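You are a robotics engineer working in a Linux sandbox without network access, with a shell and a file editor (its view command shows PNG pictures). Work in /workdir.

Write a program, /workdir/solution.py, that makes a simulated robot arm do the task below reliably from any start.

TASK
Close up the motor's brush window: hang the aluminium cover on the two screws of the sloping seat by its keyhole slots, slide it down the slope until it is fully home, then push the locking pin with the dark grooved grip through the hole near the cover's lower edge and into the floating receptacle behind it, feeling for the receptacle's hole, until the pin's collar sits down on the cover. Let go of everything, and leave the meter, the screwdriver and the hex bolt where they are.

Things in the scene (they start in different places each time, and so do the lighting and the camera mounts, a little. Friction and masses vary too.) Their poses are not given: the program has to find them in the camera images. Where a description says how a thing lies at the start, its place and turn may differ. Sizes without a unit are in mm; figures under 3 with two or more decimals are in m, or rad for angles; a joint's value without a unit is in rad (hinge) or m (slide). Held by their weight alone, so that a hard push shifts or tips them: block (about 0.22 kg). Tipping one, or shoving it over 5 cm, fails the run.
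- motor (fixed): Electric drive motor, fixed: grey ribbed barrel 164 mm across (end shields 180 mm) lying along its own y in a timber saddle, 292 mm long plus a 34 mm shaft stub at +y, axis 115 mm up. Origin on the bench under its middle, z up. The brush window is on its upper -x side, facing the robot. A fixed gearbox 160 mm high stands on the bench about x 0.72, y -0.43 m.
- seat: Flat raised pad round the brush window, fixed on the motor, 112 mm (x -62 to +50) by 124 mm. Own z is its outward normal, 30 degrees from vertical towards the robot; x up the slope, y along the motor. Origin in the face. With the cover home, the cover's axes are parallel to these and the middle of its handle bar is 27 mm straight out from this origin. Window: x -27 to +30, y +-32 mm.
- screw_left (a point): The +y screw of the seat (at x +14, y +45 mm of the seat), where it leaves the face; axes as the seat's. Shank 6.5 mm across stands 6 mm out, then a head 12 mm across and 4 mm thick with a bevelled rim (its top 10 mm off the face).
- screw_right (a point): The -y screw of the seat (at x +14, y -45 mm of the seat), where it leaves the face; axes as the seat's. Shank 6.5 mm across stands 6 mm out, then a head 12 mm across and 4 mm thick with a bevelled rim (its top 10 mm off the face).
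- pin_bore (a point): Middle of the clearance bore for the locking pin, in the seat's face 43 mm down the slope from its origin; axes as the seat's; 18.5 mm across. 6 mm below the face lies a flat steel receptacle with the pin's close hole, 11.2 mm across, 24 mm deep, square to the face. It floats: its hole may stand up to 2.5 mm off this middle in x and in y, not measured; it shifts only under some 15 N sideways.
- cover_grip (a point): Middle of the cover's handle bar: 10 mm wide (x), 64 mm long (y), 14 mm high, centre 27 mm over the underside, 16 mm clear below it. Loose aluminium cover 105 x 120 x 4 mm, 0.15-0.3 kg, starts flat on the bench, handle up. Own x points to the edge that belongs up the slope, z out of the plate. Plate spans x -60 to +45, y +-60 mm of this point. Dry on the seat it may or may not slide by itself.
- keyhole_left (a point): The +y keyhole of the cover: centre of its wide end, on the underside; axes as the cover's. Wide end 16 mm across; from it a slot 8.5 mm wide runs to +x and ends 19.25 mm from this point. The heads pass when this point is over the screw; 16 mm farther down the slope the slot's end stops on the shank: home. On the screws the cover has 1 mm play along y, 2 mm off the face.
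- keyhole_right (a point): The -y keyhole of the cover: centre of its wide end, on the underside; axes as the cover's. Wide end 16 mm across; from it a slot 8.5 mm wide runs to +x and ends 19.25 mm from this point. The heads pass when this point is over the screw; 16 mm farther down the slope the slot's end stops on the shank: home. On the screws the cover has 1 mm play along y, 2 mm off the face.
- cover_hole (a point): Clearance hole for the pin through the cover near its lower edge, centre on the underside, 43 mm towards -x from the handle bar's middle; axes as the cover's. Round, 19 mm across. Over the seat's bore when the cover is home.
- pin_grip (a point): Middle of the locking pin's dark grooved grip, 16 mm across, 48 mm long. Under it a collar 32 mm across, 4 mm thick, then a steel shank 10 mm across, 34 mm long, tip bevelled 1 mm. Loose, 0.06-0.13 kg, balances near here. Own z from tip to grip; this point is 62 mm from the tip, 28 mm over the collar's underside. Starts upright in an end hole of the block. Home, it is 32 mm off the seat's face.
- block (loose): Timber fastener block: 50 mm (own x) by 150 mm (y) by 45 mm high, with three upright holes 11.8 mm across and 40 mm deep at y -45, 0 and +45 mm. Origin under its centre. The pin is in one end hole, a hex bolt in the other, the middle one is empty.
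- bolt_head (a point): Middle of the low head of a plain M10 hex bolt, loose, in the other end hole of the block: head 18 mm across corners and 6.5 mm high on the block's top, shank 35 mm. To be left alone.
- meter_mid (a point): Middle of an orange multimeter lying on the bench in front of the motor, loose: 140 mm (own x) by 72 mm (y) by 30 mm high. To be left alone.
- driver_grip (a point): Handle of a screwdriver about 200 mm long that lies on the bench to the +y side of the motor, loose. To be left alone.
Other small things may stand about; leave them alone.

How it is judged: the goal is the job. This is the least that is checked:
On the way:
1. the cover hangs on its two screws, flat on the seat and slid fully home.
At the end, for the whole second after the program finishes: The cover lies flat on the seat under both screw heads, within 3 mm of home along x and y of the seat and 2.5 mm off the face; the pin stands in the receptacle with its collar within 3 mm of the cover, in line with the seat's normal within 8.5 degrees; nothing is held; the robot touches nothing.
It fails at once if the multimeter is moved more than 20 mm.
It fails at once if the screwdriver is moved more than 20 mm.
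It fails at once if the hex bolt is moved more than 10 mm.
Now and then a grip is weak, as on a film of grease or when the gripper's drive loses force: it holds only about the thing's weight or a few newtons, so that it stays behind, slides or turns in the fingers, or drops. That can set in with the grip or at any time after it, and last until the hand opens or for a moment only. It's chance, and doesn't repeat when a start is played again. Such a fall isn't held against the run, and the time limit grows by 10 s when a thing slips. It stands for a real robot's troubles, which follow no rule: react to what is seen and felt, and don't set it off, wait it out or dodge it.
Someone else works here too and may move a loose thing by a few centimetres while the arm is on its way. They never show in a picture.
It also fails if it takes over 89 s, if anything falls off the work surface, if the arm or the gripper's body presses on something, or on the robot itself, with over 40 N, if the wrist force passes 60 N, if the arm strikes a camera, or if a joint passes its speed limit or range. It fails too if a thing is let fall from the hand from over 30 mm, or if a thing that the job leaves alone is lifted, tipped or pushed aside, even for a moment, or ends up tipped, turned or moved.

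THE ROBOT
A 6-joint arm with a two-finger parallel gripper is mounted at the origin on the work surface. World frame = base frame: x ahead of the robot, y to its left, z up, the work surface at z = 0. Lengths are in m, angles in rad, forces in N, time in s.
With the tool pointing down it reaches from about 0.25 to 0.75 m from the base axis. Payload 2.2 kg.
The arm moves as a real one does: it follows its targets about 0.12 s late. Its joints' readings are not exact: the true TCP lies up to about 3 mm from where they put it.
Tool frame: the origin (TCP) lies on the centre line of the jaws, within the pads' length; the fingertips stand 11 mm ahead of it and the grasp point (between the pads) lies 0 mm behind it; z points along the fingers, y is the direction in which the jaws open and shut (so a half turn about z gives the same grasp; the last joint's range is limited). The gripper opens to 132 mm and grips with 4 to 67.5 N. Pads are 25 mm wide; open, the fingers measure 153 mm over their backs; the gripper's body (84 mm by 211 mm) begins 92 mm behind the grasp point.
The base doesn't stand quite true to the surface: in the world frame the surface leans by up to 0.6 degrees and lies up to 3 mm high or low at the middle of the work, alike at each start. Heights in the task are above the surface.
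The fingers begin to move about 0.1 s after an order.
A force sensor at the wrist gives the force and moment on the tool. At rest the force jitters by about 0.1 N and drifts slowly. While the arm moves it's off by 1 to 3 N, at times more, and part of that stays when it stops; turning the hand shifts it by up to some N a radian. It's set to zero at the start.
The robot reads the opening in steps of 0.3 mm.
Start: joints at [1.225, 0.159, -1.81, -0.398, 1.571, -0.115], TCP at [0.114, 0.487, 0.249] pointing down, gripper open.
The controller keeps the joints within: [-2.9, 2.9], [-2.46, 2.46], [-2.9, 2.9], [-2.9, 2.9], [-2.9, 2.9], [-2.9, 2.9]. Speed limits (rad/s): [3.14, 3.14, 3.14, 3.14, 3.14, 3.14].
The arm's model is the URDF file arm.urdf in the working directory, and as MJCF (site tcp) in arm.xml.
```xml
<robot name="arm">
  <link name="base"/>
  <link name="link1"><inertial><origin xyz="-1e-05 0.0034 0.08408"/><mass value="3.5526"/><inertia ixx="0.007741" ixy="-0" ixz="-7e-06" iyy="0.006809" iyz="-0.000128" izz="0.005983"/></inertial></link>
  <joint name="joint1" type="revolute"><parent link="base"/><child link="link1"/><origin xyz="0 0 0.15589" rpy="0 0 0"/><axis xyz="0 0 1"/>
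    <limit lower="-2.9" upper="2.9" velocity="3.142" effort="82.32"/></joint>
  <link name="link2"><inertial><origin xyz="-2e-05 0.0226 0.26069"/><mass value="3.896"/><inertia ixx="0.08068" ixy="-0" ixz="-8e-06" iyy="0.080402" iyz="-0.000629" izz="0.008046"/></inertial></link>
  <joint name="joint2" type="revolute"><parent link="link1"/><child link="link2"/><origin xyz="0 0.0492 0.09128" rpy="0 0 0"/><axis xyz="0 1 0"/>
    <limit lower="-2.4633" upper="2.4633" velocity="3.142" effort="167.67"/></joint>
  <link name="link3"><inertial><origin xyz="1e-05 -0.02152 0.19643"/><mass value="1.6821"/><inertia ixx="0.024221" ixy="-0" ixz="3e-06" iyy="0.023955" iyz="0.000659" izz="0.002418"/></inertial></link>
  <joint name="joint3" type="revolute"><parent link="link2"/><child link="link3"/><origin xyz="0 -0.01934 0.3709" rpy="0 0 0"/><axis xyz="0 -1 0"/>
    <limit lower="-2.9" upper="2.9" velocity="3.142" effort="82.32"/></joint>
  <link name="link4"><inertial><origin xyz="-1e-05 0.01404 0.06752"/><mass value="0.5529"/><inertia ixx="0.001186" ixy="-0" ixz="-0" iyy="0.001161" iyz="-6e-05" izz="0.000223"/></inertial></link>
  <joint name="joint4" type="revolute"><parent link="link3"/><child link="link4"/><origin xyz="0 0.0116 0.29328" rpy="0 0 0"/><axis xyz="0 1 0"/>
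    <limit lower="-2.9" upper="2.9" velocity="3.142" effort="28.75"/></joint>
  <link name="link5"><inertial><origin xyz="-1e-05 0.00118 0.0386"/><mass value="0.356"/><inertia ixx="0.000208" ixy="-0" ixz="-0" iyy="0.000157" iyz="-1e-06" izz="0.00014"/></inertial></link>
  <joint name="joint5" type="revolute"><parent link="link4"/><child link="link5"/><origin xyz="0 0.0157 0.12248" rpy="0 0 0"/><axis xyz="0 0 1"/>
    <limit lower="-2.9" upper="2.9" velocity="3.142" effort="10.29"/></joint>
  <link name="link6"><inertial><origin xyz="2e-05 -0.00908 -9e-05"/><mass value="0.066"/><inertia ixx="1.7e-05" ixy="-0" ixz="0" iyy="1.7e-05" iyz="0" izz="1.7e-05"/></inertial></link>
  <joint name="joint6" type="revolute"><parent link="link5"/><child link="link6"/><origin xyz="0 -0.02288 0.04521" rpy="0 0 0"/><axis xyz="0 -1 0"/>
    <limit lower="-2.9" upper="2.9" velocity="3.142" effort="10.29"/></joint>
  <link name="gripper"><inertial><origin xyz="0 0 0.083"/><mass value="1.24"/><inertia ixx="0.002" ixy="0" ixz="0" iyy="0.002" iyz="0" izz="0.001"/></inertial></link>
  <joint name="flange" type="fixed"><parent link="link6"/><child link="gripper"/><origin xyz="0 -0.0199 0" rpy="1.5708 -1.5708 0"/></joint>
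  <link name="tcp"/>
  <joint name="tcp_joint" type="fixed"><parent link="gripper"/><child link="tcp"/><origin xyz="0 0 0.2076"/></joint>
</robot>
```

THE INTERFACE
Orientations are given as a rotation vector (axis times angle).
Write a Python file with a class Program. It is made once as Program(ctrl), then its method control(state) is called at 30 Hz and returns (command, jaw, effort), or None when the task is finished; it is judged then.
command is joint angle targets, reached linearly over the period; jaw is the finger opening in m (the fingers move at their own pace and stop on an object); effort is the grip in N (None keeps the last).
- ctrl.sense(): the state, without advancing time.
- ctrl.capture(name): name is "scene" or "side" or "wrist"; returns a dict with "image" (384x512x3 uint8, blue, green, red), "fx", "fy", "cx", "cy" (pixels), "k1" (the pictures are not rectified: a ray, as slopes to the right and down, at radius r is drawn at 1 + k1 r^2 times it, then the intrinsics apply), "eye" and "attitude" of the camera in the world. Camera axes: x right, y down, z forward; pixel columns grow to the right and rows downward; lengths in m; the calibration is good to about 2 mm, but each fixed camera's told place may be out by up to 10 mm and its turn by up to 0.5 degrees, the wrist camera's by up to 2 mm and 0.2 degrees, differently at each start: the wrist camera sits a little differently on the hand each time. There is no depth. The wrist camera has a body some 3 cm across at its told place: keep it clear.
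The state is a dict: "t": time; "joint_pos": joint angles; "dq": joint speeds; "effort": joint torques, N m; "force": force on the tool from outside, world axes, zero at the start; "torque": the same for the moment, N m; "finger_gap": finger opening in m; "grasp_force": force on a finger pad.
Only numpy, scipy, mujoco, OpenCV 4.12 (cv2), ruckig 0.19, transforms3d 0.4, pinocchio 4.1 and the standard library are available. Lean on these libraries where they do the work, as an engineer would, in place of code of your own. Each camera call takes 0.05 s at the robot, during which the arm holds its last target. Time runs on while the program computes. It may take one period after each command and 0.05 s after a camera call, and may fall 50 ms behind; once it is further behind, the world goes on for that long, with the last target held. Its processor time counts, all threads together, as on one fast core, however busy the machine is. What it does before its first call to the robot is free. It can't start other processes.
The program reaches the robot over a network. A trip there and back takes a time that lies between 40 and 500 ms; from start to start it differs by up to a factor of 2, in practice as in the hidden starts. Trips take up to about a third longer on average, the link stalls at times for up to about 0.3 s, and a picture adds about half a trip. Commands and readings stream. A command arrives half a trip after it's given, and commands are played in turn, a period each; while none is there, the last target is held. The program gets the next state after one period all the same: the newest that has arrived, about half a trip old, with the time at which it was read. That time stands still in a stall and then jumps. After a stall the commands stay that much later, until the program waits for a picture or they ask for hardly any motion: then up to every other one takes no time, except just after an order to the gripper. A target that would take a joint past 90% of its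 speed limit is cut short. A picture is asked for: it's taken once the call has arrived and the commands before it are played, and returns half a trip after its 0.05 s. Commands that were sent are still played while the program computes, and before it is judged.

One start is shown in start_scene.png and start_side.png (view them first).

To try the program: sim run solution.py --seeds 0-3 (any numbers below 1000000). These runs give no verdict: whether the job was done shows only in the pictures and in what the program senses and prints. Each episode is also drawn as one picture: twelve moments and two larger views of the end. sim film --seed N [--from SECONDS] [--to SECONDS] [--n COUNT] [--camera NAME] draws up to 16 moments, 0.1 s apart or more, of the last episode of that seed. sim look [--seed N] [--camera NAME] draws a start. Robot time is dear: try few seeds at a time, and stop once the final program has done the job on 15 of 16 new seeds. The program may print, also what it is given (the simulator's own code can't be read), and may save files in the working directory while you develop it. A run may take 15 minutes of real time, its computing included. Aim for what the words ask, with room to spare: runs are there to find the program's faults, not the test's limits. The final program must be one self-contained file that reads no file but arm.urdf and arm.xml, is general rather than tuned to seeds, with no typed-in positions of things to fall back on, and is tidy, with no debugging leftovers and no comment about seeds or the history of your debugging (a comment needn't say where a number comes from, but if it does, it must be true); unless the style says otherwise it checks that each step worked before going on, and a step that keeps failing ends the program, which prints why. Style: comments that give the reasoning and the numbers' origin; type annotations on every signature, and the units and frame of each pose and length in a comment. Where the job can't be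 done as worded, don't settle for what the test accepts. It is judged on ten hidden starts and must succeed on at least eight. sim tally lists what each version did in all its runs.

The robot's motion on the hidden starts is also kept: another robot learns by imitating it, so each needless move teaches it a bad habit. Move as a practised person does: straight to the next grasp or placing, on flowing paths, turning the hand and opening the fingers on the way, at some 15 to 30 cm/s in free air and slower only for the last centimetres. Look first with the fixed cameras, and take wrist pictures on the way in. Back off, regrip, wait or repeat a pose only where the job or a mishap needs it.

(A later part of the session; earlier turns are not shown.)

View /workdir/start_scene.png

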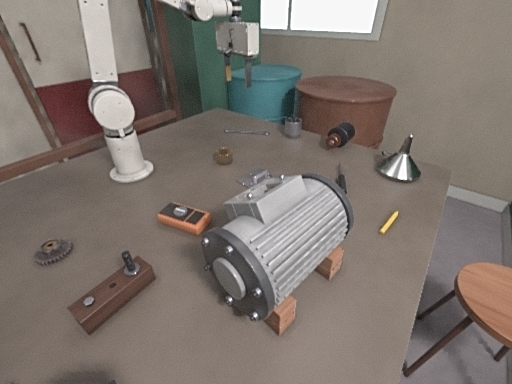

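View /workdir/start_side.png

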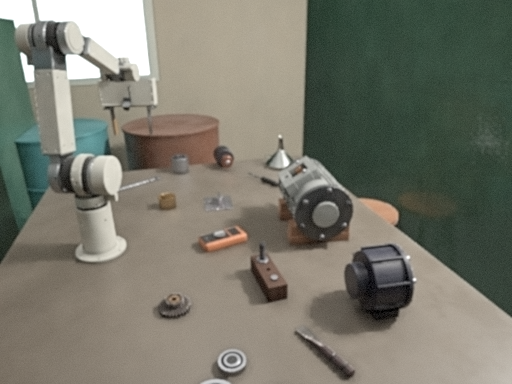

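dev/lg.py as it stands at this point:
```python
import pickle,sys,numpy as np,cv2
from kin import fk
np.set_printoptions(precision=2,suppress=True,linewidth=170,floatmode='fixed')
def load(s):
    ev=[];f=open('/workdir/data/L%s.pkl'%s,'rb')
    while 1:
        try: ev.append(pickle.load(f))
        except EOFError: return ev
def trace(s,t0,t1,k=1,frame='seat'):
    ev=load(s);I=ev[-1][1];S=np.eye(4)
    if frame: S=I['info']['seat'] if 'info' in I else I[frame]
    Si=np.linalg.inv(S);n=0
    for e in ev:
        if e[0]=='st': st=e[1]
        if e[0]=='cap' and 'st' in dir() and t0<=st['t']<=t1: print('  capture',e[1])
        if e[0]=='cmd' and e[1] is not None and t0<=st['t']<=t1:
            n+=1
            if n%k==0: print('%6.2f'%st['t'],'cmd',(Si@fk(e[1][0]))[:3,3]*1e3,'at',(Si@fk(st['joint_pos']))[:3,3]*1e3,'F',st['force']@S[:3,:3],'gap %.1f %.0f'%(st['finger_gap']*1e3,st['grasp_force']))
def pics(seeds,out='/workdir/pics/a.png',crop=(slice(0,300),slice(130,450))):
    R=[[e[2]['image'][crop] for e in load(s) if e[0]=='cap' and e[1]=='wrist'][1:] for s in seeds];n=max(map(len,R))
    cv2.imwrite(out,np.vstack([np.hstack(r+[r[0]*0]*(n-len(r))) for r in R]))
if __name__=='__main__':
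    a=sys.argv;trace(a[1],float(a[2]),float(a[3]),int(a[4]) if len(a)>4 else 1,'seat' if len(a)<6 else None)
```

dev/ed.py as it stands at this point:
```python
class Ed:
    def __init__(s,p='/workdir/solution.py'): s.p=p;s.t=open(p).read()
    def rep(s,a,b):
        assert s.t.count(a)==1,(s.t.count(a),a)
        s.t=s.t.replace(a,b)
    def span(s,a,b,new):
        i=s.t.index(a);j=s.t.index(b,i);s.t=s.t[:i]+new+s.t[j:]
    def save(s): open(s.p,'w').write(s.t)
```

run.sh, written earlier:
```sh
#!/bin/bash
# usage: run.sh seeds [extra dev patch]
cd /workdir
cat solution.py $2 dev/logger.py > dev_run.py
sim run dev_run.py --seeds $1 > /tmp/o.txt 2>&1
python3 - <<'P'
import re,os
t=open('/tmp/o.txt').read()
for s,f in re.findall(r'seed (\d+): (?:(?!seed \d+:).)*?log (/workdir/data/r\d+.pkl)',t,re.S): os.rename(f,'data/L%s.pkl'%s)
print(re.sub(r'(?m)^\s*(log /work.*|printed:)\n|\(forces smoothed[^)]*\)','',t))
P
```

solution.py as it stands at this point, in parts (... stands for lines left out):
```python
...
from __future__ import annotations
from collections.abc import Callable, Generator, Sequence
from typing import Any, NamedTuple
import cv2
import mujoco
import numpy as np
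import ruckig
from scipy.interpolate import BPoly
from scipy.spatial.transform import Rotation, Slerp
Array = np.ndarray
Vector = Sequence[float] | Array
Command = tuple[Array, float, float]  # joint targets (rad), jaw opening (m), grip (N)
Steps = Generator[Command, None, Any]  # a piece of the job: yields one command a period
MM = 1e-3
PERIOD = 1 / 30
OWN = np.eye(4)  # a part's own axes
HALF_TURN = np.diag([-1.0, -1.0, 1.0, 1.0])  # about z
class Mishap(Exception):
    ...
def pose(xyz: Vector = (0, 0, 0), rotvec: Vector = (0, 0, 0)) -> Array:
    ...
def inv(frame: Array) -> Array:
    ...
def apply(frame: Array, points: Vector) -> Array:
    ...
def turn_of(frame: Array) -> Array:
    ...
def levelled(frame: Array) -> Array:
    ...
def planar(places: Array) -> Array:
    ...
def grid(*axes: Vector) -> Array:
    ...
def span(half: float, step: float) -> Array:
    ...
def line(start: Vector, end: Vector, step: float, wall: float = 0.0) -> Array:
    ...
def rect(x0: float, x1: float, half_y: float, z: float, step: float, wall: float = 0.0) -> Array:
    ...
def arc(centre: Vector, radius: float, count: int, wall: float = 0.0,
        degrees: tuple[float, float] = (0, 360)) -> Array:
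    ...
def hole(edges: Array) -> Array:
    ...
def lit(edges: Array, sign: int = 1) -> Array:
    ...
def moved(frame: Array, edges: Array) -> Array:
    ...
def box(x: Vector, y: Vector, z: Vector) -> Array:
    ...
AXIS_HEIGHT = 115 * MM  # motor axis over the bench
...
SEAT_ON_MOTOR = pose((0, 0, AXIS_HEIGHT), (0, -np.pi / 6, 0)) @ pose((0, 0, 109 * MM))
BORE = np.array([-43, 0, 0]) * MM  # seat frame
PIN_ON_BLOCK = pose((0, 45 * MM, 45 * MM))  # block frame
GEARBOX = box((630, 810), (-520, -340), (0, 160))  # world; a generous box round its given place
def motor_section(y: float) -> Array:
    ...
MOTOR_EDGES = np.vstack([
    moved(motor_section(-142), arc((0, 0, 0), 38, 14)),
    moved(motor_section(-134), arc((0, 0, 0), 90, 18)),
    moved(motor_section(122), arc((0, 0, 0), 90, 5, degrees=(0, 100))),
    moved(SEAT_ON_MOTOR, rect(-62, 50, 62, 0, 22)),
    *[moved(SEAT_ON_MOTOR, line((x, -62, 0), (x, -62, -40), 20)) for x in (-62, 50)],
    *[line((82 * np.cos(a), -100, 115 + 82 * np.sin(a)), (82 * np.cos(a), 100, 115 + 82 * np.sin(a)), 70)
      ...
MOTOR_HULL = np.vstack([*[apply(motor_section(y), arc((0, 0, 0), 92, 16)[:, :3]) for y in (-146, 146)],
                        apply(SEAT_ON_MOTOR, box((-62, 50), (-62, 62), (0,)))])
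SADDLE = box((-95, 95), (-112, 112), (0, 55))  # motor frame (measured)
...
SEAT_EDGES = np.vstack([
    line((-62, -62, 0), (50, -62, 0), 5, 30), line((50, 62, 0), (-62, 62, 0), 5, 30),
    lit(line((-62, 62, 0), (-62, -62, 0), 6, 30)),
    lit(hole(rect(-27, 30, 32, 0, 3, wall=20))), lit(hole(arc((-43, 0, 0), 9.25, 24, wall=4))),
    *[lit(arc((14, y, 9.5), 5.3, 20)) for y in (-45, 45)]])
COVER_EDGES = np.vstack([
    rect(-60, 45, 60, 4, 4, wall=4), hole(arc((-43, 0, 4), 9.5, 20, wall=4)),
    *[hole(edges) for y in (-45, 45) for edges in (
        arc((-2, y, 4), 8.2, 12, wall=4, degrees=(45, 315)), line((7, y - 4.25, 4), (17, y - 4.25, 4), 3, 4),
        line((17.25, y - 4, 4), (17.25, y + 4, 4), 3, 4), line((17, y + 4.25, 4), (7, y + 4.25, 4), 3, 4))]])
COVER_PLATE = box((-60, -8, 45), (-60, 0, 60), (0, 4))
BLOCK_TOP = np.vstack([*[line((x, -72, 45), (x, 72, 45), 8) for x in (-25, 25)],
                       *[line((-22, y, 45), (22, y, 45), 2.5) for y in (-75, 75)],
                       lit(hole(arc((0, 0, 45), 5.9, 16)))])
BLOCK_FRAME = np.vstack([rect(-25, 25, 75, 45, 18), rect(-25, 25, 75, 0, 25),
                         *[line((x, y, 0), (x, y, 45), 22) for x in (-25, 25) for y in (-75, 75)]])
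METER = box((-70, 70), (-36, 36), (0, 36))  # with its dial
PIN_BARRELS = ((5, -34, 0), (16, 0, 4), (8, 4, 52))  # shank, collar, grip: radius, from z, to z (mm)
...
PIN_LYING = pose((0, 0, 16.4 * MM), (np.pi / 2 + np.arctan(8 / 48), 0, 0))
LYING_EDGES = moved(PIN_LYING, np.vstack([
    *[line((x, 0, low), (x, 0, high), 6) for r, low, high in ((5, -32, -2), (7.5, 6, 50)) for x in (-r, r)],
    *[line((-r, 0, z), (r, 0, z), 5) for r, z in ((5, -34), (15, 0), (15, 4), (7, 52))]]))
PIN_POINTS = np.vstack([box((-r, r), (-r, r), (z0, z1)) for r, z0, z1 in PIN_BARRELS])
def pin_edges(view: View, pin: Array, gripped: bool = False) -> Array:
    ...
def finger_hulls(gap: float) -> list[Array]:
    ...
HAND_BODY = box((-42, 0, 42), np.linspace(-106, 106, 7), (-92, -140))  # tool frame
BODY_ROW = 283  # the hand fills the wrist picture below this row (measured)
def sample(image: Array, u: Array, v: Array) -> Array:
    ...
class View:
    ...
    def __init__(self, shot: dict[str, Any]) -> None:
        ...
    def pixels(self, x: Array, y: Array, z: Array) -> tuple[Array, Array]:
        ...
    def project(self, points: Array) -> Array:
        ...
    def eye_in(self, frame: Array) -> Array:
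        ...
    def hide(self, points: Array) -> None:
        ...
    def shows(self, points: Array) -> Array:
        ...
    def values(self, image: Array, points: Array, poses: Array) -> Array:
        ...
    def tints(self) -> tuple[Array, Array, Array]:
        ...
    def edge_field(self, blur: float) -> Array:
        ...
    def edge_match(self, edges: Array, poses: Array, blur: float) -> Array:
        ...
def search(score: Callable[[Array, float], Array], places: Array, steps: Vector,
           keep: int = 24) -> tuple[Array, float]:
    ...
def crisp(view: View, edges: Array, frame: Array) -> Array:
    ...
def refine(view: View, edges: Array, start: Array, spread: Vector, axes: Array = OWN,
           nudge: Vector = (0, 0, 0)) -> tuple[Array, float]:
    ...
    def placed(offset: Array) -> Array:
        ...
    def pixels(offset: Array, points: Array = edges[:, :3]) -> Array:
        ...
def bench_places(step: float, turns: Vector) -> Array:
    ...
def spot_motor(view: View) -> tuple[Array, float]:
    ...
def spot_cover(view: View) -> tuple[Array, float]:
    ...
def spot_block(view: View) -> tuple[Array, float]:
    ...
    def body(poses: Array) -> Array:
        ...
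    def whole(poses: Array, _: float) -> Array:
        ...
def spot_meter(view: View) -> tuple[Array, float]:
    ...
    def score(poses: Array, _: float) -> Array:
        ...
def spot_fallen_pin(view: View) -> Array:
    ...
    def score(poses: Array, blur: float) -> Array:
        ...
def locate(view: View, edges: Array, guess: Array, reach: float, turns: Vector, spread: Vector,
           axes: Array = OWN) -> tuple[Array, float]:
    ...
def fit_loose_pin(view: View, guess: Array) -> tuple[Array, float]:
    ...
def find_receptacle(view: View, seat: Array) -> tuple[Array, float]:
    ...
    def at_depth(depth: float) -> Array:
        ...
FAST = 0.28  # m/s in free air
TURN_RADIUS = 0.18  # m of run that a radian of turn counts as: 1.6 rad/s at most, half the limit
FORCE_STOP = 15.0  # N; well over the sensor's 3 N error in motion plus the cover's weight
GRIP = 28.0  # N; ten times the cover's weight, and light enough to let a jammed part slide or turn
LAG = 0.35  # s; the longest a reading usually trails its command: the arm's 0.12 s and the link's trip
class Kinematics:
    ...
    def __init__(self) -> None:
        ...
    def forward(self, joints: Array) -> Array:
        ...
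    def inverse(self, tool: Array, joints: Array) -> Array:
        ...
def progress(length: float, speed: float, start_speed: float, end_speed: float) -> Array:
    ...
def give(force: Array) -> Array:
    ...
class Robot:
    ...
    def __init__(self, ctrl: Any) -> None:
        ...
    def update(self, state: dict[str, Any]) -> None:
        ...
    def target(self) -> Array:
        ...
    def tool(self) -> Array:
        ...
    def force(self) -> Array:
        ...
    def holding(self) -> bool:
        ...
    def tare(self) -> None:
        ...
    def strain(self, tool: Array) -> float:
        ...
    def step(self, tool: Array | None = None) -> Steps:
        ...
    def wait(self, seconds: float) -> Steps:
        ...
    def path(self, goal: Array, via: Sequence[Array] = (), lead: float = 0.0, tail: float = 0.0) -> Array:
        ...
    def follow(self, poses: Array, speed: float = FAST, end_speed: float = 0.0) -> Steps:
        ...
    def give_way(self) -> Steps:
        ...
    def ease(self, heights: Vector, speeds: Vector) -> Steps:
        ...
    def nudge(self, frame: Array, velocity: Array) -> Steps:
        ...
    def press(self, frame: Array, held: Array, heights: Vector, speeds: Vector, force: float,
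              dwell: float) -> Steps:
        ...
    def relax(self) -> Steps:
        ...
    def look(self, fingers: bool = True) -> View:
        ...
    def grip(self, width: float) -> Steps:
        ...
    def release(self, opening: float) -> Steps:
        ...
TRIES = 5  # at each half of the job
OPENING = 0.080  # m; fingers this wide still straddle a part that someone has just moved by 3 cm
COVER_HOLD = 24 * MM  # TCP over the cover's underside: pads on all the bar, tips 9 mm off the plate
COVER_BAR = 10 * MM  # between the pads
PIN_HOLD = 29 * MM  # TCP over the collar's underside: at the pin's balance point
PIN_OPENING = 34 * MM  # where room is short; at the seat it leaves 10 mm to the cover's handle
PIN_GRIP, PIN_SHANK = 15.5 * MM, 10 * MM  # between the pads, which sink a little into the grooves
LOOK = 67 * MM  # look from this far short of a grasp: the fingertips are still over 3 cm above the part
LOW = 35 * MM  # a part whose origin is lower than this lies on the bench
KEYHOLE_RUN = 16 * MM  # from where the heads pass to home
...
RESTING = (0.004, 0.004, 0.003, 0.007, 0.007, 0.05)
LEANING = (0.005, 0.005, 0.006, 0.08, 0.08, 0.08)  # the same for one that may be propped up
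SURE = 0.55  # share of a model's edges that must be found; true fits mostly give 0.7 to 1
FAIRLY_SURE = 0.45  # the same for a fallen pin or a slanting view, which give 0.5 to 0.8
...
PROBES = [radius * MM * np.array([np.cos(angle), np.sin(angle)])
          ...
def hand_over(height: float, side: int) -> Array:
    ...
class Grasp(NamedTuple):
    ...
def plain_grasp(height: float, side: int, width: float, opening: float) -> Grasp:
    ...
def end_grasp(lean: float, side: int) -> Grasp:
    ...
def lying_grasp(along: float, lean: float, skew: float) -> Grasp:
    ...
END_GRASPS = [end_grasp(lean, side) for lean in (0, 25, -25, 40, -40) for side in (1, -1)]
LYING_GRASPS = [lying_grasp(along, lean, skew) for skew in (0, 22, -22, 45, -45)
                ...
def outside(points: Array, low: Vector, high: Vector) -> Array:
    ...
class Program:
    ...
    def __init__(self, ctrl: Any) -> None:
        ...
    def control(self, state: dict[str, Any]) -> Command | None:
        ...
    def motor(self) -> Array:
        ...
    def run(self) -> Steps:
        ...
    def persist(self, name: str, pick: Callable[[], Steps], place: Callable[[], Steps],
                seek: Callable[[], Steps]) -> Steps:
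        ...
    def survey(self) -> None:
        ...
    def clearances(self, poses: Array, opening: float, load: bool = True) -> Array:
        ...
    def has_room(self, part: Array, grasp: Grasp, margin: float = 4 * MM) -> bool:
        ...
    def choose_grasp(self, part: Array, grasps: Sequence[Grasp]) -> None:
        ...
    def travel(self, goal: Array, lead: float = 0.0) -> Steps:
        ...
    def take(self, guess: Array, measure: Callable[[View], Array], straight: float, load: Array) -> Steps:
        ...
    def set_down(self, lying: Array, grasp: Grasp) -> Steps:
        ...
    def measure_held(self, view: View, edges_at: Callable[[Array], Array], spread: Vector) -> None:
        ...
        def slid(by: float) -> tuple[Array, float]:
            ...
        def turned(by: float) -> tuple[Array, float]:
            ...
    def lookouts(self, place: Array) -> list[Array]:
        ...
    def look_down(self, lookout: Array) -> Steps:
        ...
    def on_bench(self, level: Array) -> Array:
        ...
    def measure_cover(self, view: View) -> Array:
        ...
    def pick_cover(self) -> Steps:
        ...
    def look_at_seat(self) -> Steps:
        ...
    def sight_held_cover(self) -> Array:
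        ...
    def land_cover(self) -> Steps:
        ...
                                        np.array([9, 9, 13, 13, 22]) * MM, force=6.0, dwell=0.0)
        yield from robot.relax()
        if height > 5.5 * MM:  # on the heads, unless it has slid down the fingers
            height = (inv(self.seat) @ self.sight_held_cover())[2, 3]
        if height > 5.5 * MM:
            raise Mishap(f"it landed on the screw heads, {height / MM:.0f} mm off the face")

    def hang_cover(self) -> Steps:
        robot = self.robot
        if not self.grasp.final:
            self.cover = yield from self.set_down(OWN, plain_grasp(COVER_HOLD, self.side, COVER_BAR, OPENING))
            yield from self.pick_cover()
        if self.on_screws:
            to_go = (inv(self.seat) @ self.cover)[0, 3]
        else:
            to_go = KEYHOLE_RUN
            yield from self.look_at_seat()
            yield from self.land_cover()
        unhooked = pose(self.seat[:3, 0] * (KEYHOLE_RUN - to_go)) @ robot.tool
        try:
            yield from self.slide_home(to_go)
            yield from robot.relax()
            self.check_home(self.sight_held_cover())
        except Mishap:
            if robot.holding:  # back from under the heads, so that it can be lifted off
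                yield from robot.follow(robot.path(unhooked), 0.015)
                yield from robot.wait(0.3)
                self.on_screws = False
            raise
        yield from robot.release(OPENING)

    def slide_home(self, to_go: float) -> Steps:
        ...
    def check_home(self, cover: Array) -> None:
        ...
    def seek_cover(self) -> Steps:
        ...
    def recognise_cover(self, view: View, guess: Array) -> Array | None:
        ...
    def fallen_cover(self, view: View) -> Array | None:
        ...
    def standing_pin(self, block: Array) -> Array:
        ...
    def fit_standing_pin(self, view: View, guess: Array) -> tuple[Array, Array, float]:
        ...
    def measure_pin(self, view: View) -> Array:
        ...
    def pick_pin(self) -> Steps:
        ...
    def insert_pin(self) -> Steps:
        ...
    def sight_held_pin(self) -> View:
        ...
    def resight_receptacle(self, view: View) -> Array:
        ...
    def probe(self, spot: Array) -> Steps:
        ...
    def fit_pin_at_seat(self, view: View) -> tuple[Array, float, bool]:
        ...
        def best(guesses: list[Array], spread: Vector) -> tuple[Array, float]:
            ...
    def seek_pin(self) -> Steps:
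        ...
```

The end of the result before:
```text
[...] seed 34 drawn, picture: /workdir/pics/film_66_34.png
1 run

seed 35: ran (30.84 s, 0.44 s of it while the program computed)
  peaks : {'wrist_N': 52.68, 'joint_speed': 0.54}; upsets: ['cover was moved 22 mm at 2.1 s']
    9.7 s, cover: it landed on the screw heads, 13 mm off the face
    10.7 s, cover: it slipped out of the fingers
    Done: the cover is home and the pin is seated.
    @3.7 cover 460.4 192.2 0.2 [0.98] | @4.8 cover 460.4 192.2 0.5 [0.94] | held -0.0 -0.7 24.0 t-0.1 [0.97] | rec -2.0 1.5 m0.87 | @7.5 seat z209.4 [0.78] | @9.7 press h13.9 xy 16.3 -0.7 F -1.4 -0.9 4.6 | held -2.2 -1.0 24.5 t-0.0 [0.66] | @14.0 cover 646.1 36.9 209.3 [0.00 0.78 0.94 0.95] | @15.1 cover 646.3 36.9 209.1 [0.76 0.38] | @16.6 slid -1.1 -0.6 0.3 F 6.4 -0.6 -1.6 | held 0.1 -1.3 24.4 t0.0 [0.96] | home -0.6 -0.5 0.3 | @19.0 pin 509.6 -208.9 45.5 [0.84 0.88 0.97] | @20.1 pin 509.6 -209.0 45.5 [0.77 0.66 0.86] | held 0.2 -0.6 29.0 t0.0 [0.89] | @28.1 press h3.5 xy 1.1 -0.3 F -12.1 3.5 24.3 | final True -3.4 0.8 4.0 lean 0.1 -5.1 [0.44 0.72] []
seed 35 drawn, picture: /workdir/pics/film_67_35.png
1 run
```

```bash
cd /workdir/dev; python3 lg.py 35 9.3 10.9 2
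```

```text
  9.35 cmd [15.26 -0.05 37.58] at [15.47 -2.57 40.33] F [-2.23  1.05  1.26] gap 19.1 0
  9.42 cmd [15.26 -0.05 37.32] at [15.42 -2.50 39.31] F [-1.77  1.24  1.19] gap 19.9 0
  9.48 cmd [15.26 -0.05 37.07] at [15.32 -1.96 38.59] F [-1.80  0.79  0.98] gap 19.9 0
  9.55 cmd [15.26 -0.05 36.78] at [15.22 -1.38 38.10] F [-1.96  0.54 -0.02] gap 16.8 0
  9.62 cmd [15.26 -0.05 36.24] at [15.33 -0.90 37.83] F [-3.45  0.18  3.47] gap 9.8 28
  9.68 cmd [15.48 -0.61 37.51] at [15.67 -0.71 37.82] F [-3.22  0.64  4.78] gap 9.8 28
  capture wrist
  9.94 cmd [15.48 -0.61 37.69] at [16.42 -0.56 37.81] F [-3.81  1.09  7.52] gap 9.8 28
 10.01 cmd [15.48 -0.62 38.97] at [16.42 -0.56 37.81] F [-3.89  0.94  7.38] gap 9.8 28
 10.07 cmd [15.47 -0.62 42.44] at [16.42 -0.56 37.81] F [-3.73  1.04  7.46] gap 9.8 28
 10.14 cmd [15.47 -0.63 49.18] at [16.42 -0.56 37.81] F [-3.77  1.01  7.49] gap 9.8 28
 10.21 cmd [14.46  0.71 59.43] at [16.42 -0.56 37.81] F [-3.80  1.01  7.53] gap 9.8 28
 10.28 cmd [ 9.42  7.56 70.44] at [16.10 -0.39 37.97] F [-2.54  0.78 -2.30] gap 9.8 28
 10.34 cmd [ 1.71 18.04 80.48] at [15.06  0.17 40.37] F [  2.78  -4.96 -27.16] gap 9.8 28
 10.41 cmd [ 8.37  9.38 59.90] at [10.77  2.41 43.34] F [ 19.05  -2.91 -57.30] gap 9.5 27
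 10.47 cmd [11.22  5.04 49.30] at [10.98  4.37 55.11] F [ 5.24 -0.32  0.95] gap 3.9 0
 10.54 cmd [11.22  5.04 49.30] at [10.72  9.72 69.93] F [-1.55  2.81  4.54] gap 1.0 0
 10.61 cmd [11.22  5.04 49.30] at [10.24 12.01 70.93] F [-3.27  2.74  4.35] gap 0.5 0
 10.68 cmd [11.22  5.04 49.30] at [10.50 10.04 60.07] F [-1.43  1.63 -0.77] gap 0.5 0
 10.74 cmd [11.22  5.04 49.30] at [10.01  8.83 51.91] F [-1.43  0.66 -1.29] gap 0.5 0
 10.81 cmd [11.22  5.04 49.30] at [10.09  8.41 49.32] F [-1.43  0.72  0.15] gap 0.5 0
 10.88 cmd [11.22  5.04 49.30] at [10.80  8.23 49.34] F [-1.05  1.53  0.04] gap 0.5 0
```

```bash
cd /workdir/dev && cat > e12.py <<'E'
from ed import Ed
e=Ed()
e.rep('''    def hang_cover(self)''','''    def lift_cover_off(self) -> Steps:
        """Raise the cover clear of the screw heads, gently, and let go if one of them has caught it."""
        robot = self.robot
        overturned = robot.target @ self.held @ pose(rotvec=(np.pi, 0, 0))  # pressing along this lifts
        height = yield from robot.press(overturned, self.held, np.array([-12, -6, 5]) * MM,
                                        np.array([25, 10, 10]) * MM, force=14.0, dwell=0.0)
        if height > -12 * MM:
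            yield from robot.relax()
            yield from robot.release(OPENING)
            raise Mishap("it is caught under a screw head")

    def hang_cover(self)''')
e.rep('''            to_go = KEYHOLE_RUN
''','''            to_go = KEYHOLE_RUN
            if np.linalg.norm((inv(self.seat) @ robot.target @ self.held)[:3, 3]) < 0.05:  # after a failed try
                yield from self.lift_cover_off()
''')
e.save()
E
python3 e12.py; cd /workdir; r(){ echo "[\"$1\",$2]" > dev/fault.json; dev/run.sh $3 dev/spyf.py; }; r cover 3.4 35; sed -n 775,1110p solution.py
```

```text
seed 35: ran (30.89 s, 0.46 s of it while the program computed)
  peaks : {'wrist_N': 28.6, 'joint_speed': 0.54}; upsets: ['cover was moved 22 mm at 2.1 s']
    9.6 s, cover: it landed on the screw heads, 13 mm off the face
    10.9 s, cover: it is caught under a screw head
    Done: the cover is home and the pin is seated.
    @3.6 cover 460.4 192.2 0.2 [0.98] | @4.7 cover 460.4 192.2 0.5 [0.95] | held -0.0 -0.8 24.0 t-0.1 [0.98] | rec -2.0 1.2 m0.89 | @7.4 seat z209.4 [0.78] | @9.6 press h13.8 xy 16.3 -0.7 F -1.2 -0.4 4.7 | held -2.0 -1.0 24.8 t-0.1 [0.67] | @10.6 press h-2.7 xy 0.1 -0.7 F 1.3 0.7 11.3 | @14.0 cover 645.9 37.0 209.7 [0.00 0.60 0.93 0.86] | @15.2 cover 646.2 36.9 209.2 [0.73 0.40] | @16.7 slid -1.1 -0.6 0.5 F 6.7 -0.5 -1.9 | held 0.0 -1.3 24.8 t0.0 [0.95] | home -0.6 -0.3 0.4 | @19.0 pin 509.6 -208.9 45.4 [0.86 0.89 0.99] | @20.1 pin 509.6 -209.0 45.5 [0.76 0.65 0.82] | held 0.2 -0.6 29.0 t0.0 [0.78] | @28.2 press h3.6 xy 1.0 -0.3 F -12.8 3.5 24.5 | final True -3.6 1.1 3.9 lean 0.1 -4.9 [0.71 0.72] []
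seed 35 drawn, picture: /workdir/pics/film_68_35.png
1 run

        for _ in range(60):
            yield from self.step()
            gaps.append(self.state["finger_gap"])
            if gaps[-1] < width + 2 * MM and np.ptp(gaps[-3:]) < 0.4 * MM:
                break
        if abs(gaps[-1] - width) > 2 * MM:
            raise Mishap(f"the fingers closed to {gaps[-1] / MM:.1f} mm, not {width / MM:.0f} mm")
        self.least_gap = width - 4 * MM

    def release(self, opening: float) -> Steps:
        """Open to `opening` (m); returns once the fingers are well on their way."""
        if self.holding:
            self.last_had = self.tool[:3, 3]
        self.least_gap, self.jaw = 0.0, opening
        enough = min(self.state["finger_gap"] + 4 * MM, opening - MM)
        for _ in range(45):
            if self.state["finger_gap"] > enough:
                return
            yield from self.step()
        raise Mishap("the fingers do not open")


# ------------------------------------------------------------------------------------------ job

TRIES = 5  # at each half of the job
OPENING = 0.080  # m; fingers this wide still straddle a part that someone has just moved by 3 cm
COVER_HOLD = 24 * MM  # TCP over the cover's underside: pads on all the bar, tips 9 mm off the plate
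COVER_BAR = 10 * MM  # between the pads
PIN_HOLD = 29 * MM  # TCP over the collar's underside: at the pin's balance point
PIN_OPENING = 34 * MM  # where room is short; at the seat it leaves 10 mm to the cover's handle
PIN_GRIP, PIN_SHANK = 15.5 * MM, 10 * MM  # between the pads, which sink a little into the grooves
LOOK = 67 * MM  # look from this far short of a grasp: the fingertips are still over 3 cm above the part
LOW = 35 * MM  # a part whose origin is lower than this lies on the bench
KEYHOLE_RUN = 16 * MM  # from where the heads pass to home
# How far a part that rests on the bench may be from where the search puts it: m along, rad about
# x, y, z. Height and lean are the bench's, with the joints' errors.
RESTING = (0.004, 0.004, 0.003, 0.007, 0.007, 0.05)
LEANING = (0.005, 0.005, 0.006, 0.08, 0.08, 0.08)  # the same for one that may be propped up
SURE = 0.55  # share of a model's edges that must be found; true fits mostly give 0.7 to 1
FAIRLY_SURE = 0.45  # the same for a fallen pin or a slanting view, which give 0.5 to 0.8
# Where to feel for the receptacle's hole (m from where it was seen). The pin's bevel finds the hole
# from 1.6 mm away, so a triangular lattice of 2.3 mm leaves no gaps.
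PROBES = [radius * MM * np.array([np.cos(angle), np.sin(angle)])
          for radius, degrees in ((0, (0,)), (2.3, (90, 270, 210, 150, 30, 330)), (4, (0, 60, 120, 180, 240, 300)))
          for angle in np.radians(degrees)]


def hand_over(height: float, side: int) -> Array:
    """Tool pose in a part's frame: `height` (m) up, jaws along x, the camera on the `side` (+-1) of y."""
    return np.array([[0, side, 0, 0], [side, 0, 0, 0], [0, 0, -1, height], [0, 0, 0, 1.0]])


class Grasp(NamedTuple):
    """A way to take a part. The poses are the tool's, in the part's frame."""

    tool: Array  # as the fingers close
    squared: Array  # once the pads have squared the part up
    width: float  # m between the pads
    opening: float  # m, on the way in
    final: bool  # whether the part can be fitted from it; if not, it only serves to get the part into the open


def plain_grasp(height: float, side: int, width: float, opening: float) -> Grasp:
    """Straight from above; see `hand_over`. Lengths in m."""
    return Grasp(hand_over(height, side), hand_over(height, side), width, opening, True)


def end_grasp(lean: float, side: int) -> Grasp:
    """The cover by the ends of its bar, which lets the hand `lean` (degrees) away from the motor."""
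    hand = pose(rotvec=(0, 0, np.pi / 2)) @ hand_over(0, side)
    tool = pose((0, 0, COVER_HOLD + 2 * MM), (0, np.radians(lean), 0)) @ hand
    return Grasp(tool, tool, 64 * MM, 90 * MM, False)


def lying_grasp(along: float, lean: float, skew: float) -> Grasp:
    """A lying pin, `along` its axis (mm), by a hand that `lean`s towards the grip's end (degrees).

    The jaws may come in `skew` (degrees about the vertical), and turn the pin as they close. Only a
    hand that leans by over 35 degrees can go on to insert it; at 45 its body still clears the bench.
    """
    angle = np.radians(lean)
    # The TCP goes over the axis by as much as keeps the fingertips' corners 3 mm off the bench.
    corner = (11 * np.cos(angle) + 12.5 * abs(np.sin(angle)) + 3) * MM
    raised = max(0.0, corner - apply(PIN_LYING, (0, 0, along * MM))[2])
    level = pose((0, raised, along * MM), -turn_of(PIN_LYING))
    hand = pose(rotvec=(angle, 0, 0)) @ hand_over(0, 1 if lean >= 0 else -1)  # camera uppermost
    opening = PIN_OPENING + abs(skew) * MM  # the more skew, the farther the collar stands aside
    return Grasp(level @ pose(rotvec=(0, 0, np.radians(skew))) @ hand, level @ hand,
                 PIN_GRIP if along > 0 else PIN_SHANK, opening, lean > 35)


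# Grasps for a fallen part, the better ones first.
END_GRASPS = [end_grasp(lean, side) for lean in (0, 25, -25, 40, -40) for side in (1, -1)]
LYING_GRASPS = [lying_grasp(along, lean, skew) for skew in (0, 22, -22, 45, -45)
                for along, lean in ((35, 45), (35, 37), (35, 22), (26, 0), (-23, -22), (-23, -35), (-23, -45))
                if along > 0 or abs(skew) < 30]  # on the short shank, very skew jaws would catch the collar


def outside(points: Array, low: Vector, high: Vector) -> Array:
    """How far points (m) are outside a box with corners `low` and `high` (mm), at the least."""
    return np.maximum(np.multiply(low, MM) - points, points - np.multiply(high, MM)).max(-1)


class Program:
    """The job, as one generator that `control` advances by a period at a time."""

    def __init__(self, ctrl: Any) -> None:
        cv2.setNumThreads(1)  # every thread's time is charged
        self.ctrl, self.robot = ctrl, Robot(ctrl)
        # Best knowledge so far; `survey` fills the poses in.
        self.seat, self.cover, self.block, self.pin = (np.eye(4) for _ in range(4))
        self.receptacle = np.eye(4)  # on the hole's axis, in the seat's face, with the seat's axes
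        self.on_screws, self.pin_in_block = False, True
        self.meter: Array | None = None  # looked for only when something has fallen
        self.grasp = plain_grasp(COVER_HOLD, 1, COVER_BAR, OPENING)  # for the part in question
        self.held = np.eye(4)  # pose of the part in the hand, tool frame
        self.load = np.zeros((0, 3))  # points (m, the part's frame) that bound it
        self.side = 1  # which side of the cover's and the seat's y the wrist camera is on
        self.free_place: Array | None = None  # where the cover first lay: free afterwards, at the bench's height
        self.centre_line = 0.0  # tool y (m) at which the wrist camera sees the middle of the jaws
        self.job = self.run()

    def control(self, state: dict[str, Any]) -> Command | None:
        self.robot.update(state)
        return next(self.job, None)

    @property
    def motor(self) -> Array:
        return self.seat @ inv(SEAT_ON_MOTOR)

    def run(self) -> Steps:
        try:
            self.survey()
            self.grasp = plain_grasp(COVER_HOLD, self.side, COVER_BAR, OPENING)
            yield from self.persist("cover", self.pick_cover, self.hang_cover, self.seek_cover)
            self.grasp = plain_grasp(PIN_HOLD, self.side, PIN_GRIP, OPENING)
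            yield from self.persist("pin", self.pick_pin, self.insert_pin, self.seek_pin)
            print("Done: the cover is home and the pin is seated.")
        except Mishap as mishap:
            print(f"Stopped: {mishap}.")

    def persist(self, name: str, pick: Callable[[], Steps], place: Callable[[], Steps],
                seek: Callable[[], Steps]) -> Steps:
        """Pick a part and place it; after a mishap go on from wherever the part then is.

        `seek` finds a part that is not in the hand, and returns True if it is in its place after all.
        """
        reason = ""
        for attempt in range(TRIES):
            if attempt and not self.robot.holding and (yield from seek()):
                return
            try:
                if not self.robot.holding:
                    yield from pick()
                yield from place()
                return
            except Mishap as mishap:
                reason = str(mishap)
                print(f"{self.robot.state['t']:.1f} s, {name}: {reason}")
        raise Mishap(f"{TRIES} tries with the {name} failed; in the last, {reason}")

    # ---- getting about

    def survey(self) -> None:
        """Rough poses of everything, from the fixed cameras."""
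        scene, side = View(self.ctrl.capture("scene")), View(self.ctrl.capture("side"))
        motor, score = spot_motor(scene)
        if score < 0.4:  # the motor scores over 0.55
            raise Mishap("the motor is not to be seen")
        self.seat = motor @ SEAT_ON_MOTOR
        self.receptacle = self.seat @ pose(BORE)
        for view in (scene, side):
            view.hide(apply(motor, np.vstack([MOTOR_HULL, SADDLE])))
            view.hide(GEARBOX)
        self.cover, _ = spot_cover(side)  # the motor can hide it from the scene camera
        self.block, _ = max(spot_block(scene), spot_block(side), key=lambda found: found[1])
        # With the camera leading, it sees the seat before the cover in the hand hides it.
        self.side = 1 if apply(inv(motor), self.cover[:3, 3])[1] < 0 else -1
        self.pin = self.standing_pin(self.block)

    def clearances(self, poses: Array, opening: float, load: bool = True) -> Array:
        """For each tool pose, the distances (m) from the hand and its `load` to each obstacle."""
        robot = self.robot
        points = [HAND_BODY, *finger_hulls(opening), robot.mount[:3, 3] + box(*[(-20, 20)] * 3)]
        if robot.holding and load:
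            points.append(apply(self.held, self.load))
        world = np.vstack(points) @ poses[:, :3, :3].transpose(0, 2, 1) + poses[:, None, :3, 3]
        motor = apply(inv(self.motor), world)
        barrel = np.maximum(np.hypot(motor[..., 0], motor[..., 2] - AXIS_HEIGHT) - 92 * MM,
                            np.abs(motor[..., 1]) - 150 * MM)
        return np.stack([
            np.min([barrel, outside(motor, (-15, 0, 100), (15, 182, 130)),  # with the shaft and the saddle
                    outside(np.abs(motor), (0, 60, 0), SADDLE[-1] / MM)], axis=0),
            outside(apply(inv(self.seat), world), (-62, -62, -40), (50, 62, 36)),  # with the cover's handle
            outside(apply(inv(self.block), world), (-25, -75, 0), (25, 75, 100 if self.pin_in_block else 52)),
            outside(world, GEARBOX[0] / MM, GEARBOX[-1] / MM),
            *([] if self.meter is None else [outside(apply(inv(self.meter), world), *METER[[0, -1]] / MM)]),
            world[..., 2] - 50 * MM,  # last: the low things about the bench, wherever they are
        ], -1).min(1)

    def has_room(self, part: Array, grasp: Grasp, margin: float = 4 * MM) -> bool:
        """Whether the hand can come in to a part on the bench at `part`, with `margin` (m) to spare."""
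        way = np.array([part @ grasp.tool @ pose((0, 0, -back)) for back in (0, LOOK / 2, LOOK)])
        return (self.clearances(way, grasp.opening, load=False)[:, :-1].min() > margin
                and max(map(self.robot.strain, way[::2])) < np.inf)

    def choose_grasp(self, part: Array, grasps: Sequence[Grasp]) -> None:
        """Settle on the first of `grasps` that there is room for, on a part that has fallen to `part`."""
        for grasp in grasps:
            if self.has_room(part, grasp):
                self.grasp = grasp
                return
        raise Mishap("it has fallen where the hand cannot get at it")

    def travel(self, goal: Array, lead: float = 0.0) -> Steps:
        """Back out `lead` (m), then go to `goal` on the flattest arch that keeps 3 cm from everything.

        Near its ends, where it has to be close to something, it need only draw away steadily. From
        under the motor's flank that takes an arch that also bulges aside, towards the robot.
        """
        robot = self.robot
        arches = sorted(grid((0.0, 0.06, 0.12, 0.18, 0.26), (0.05, 0.1, 0.16, 0.24), (0.0, 0.07, 0.14)),
                        key=lambda arch: (arch[2], arch.sum()))
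        length = np.linalg.norm(goal[:3, 3] - robot.target[:3, 3])
        if length < 0.05:  # only a correction, in the free air over a part
            yield from robot.follow(robot.path(goal))
            return
        for out, into, aside in np.multiply(arches, min(1.0, length / 0.25)):
            if out == 0 and lead:
                continue
            via = [apply(robot.target, (0, 0, -lead - out)), apply(goal, (0, 0, -into))]
            poses = robot.path(goal, [point - aside * self.motor[:3, 0] for point in via], lead)
            clear = self.clearances(poses, robot.jaw)
            away = [np.linalg.norm(poses[:, :3, 3] - poses[end, :3, 3], axis=1)[:, None] for end in (0, -1)]
            need = np.minimum(clear[0] + 0.5 * away[0], clear[-1] + 0.5 * away[1]) - 0.03
            least = np.minimum(np.minimum(clear[0], clear[-1]), 0.015) - 5 * MM
            if np.all(clear >= np.clip(need, least, 0.03)):
                yield from robot.follow(poses)
                return
        raise Mishap("there is no clear way for the hand")

    def take(self, guess: Array, measure: Callable[[View], Array], straight: float, load: Array) -> Steps:
        """Go to the part thought to be at `guess` and grip it; the last `straight` (m) is straight.

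        `measure` gives its pose from a picture, taken on the way in. A second one, taken while the
        arm settles, shows whether it was moved meanwhile. `load` is points (m, its frame) round it.
        """
        robot, grasp = self.robot, self.grasp
        robot.jaw, robot.last_had = grasp.opening, guess[:3, 3]
        # Coming from the seat, the fingers first have to clear the cover's handle.
        lead = 0.025 if self.clearances(robot.target[None], robot.jaw).min() < 0.02 else 0.0
        yield from self.travel(guess @ grasp.tool @ pose((0, 0, -LOOK)), lead)
        part = measure(robot.look())
        for _ in range(3):
            if part[2, 3] < LOW and not self.has_room(part, grasp, margin=0.0):
                raise Mishap("there is no room for the hand round it")
            goal = part @ grasp.tool @ pose((0, -self.centre_line, 0))
            offset = (inv(goal) @ robot.target)[:3, 3]
            via = apply(goal, (0, 0, -straight - np.linalg.norm(offset) / 4))
            yield from robot.follow(robot.path(goal, [via], max(0.0, straight + offset[2]), straight), 0.13)
            part = measure(robot.look())
            error = inv(robot.target) @ part @ grasp.tool @ pose((0, -self.centre_line, 0))
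            if np.all(np.abs(error[:3, 3]) < np.array([5, 3, 6]) * MM) and np.linalg.norm(turn_of(error)) < 0.1:
                break
        else:
            raise Mishap("it does not stay where it was seen")
        yield from robot.grip(grasp.width)
        # The pads square it up and centre it; along them it stays where it was seen.
        x, _, z = (inv(robot.tool) @ part @ grasp.tool)[:3, 3]
        self.held, self.load = pose((x, self.centre_line, z)) @ inv(grasp.squared), load

    def set_down(self, lying: Array, grasp: Grasp) -> Steps:
        """Put the held part down where the cover first lay, turned to suit `grasp`; returns its pose.

        `lying` is its pose in a level frame on the bench.
        """
        robot = self.robot
        places = [self.free_place @ pose(rotvec=(0, 0, turn)) @ lying for turn in np.arange(12) * np.pi / 6]
        places = [place for place in places if self.has_room(place, grasp)
                  and self.has_room(place, self.grasp._replace(tool=inv(self.held)))]
        if not places:
            raise Mishap("there is no room to set it down")
        place = min(places, key=lambda place: robot.strain(place @ inv(self.held)) + robot.strain(place @ grasp.tool))
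        yield from self.travel(pose((0, 0, 15 * MM)) @ place @ inv(self.held), lead=0.015)
        yield from robot.press(pose(place[:3, 3]), self.held, np.array([-4, 6, 12]) * MM,
                               np.array([10, 12, 20]) * MM, force=6.0, dwell=0.0)
        yield from robot.release(self.grasp.opening)
        yield from robot.follow(robot.path(robot.target @ pose((0, 0, -0.04))), end_speed=0.03)
        self.grasp = grasp
        return place

    def measure_held(self, view: View, edges_at: Callable[[Array], Array], spread: Vector) -> None:
        """Update the held part's pose in the hand from a picture; `spread` is along the tool's axes.

        A weak grip lets it slide or turn between the pads. One picture shows distance poorly, so the
        likelier cases come first, and a later one has to fit clearly better.
        """
        start, axes = view.tool @ self.held, inv(self.held)
        pads = axes @ pose(rotvec=(np.pi / 2, 0, 0))  # z across the jaws

        def slid(by: float) -> tuple[Array, float]:
            guess = start @ axes @ pose((0, 0, by)) @ self.held
            return refine(view, edges_at(guess), guess, np.maximum(spread, (0, 0.001, 0, 0.02, 0.01, 0)), axes)

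        def turned(by: float) -> tuple[Array, float]:
            loose = (0.004, 0.004, spread[1], spread[3], spread[5], 0.08)
            guess = start @ pads @ pose(rotvec=(0, 0, by)) @ inv(pads)
            guess, _ = locate(view, edges_at(guess), guess, 0.025, (-4, 4), loose, pads)
            return refine(view, edges_at(guess), guess, loose, pads)

        found, share = refine(view, edges_at(start), start, spread, axes)
        for case, amounts in ((slid, np.arange(-9, 31, 3) * MM), (turned, np.radians(span(24, 12)))):
            if share < 0.6:
                other, other_share = max(map(case, amounts), key=lambda fit: fit[1])
                if other_share > share + 0.15:
                    found, share = other, other_share
        if share < 0.35:  # lower than elsewhere: the pads shade it, and the fingers' gap vouches for it
            raise Mishap("it is not to be made out in the fingers")
        self.held = inv(view.tool) @ found

    def lookouts(self, place: Array) -> list[Array]:
        """Tool poses from which to look for something that fell from over `place` (m, world)."""
        bearing, radius = np.arctan2(place[1], place[0]), np.clip(np.hypot(place[0], place[1]), 0.4, 0.5)
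        # High enough to clear the motor. The first is short of the place, so that it has the clear
        # middle of the picture; the others show what the fingers or the motor hide from it.
        return [pose(rotvec=(0, 0, bearing - turn * self.side)) @ pose((radius - back, 0, 0), (0, 0, -bearing))
                @ hand_over(0.27, self.side) for turn, back in ((0.05, 0.02), (0.35, 0.08), (-0.25, 0.08))]

    def look_down(self, lookout: Array) -> Steps:
        """Go to a lookout and take a picture, which is returned; note the meter if it shows."""
        yield from self.travel(lookout, lead=0.02)
        view = self.robot.look()
        meter, score = spot_meter(view)
        if score > 0.7:  # seen whole it scores 1.3, other things 0.4
            self.meter = meter
        return view
```

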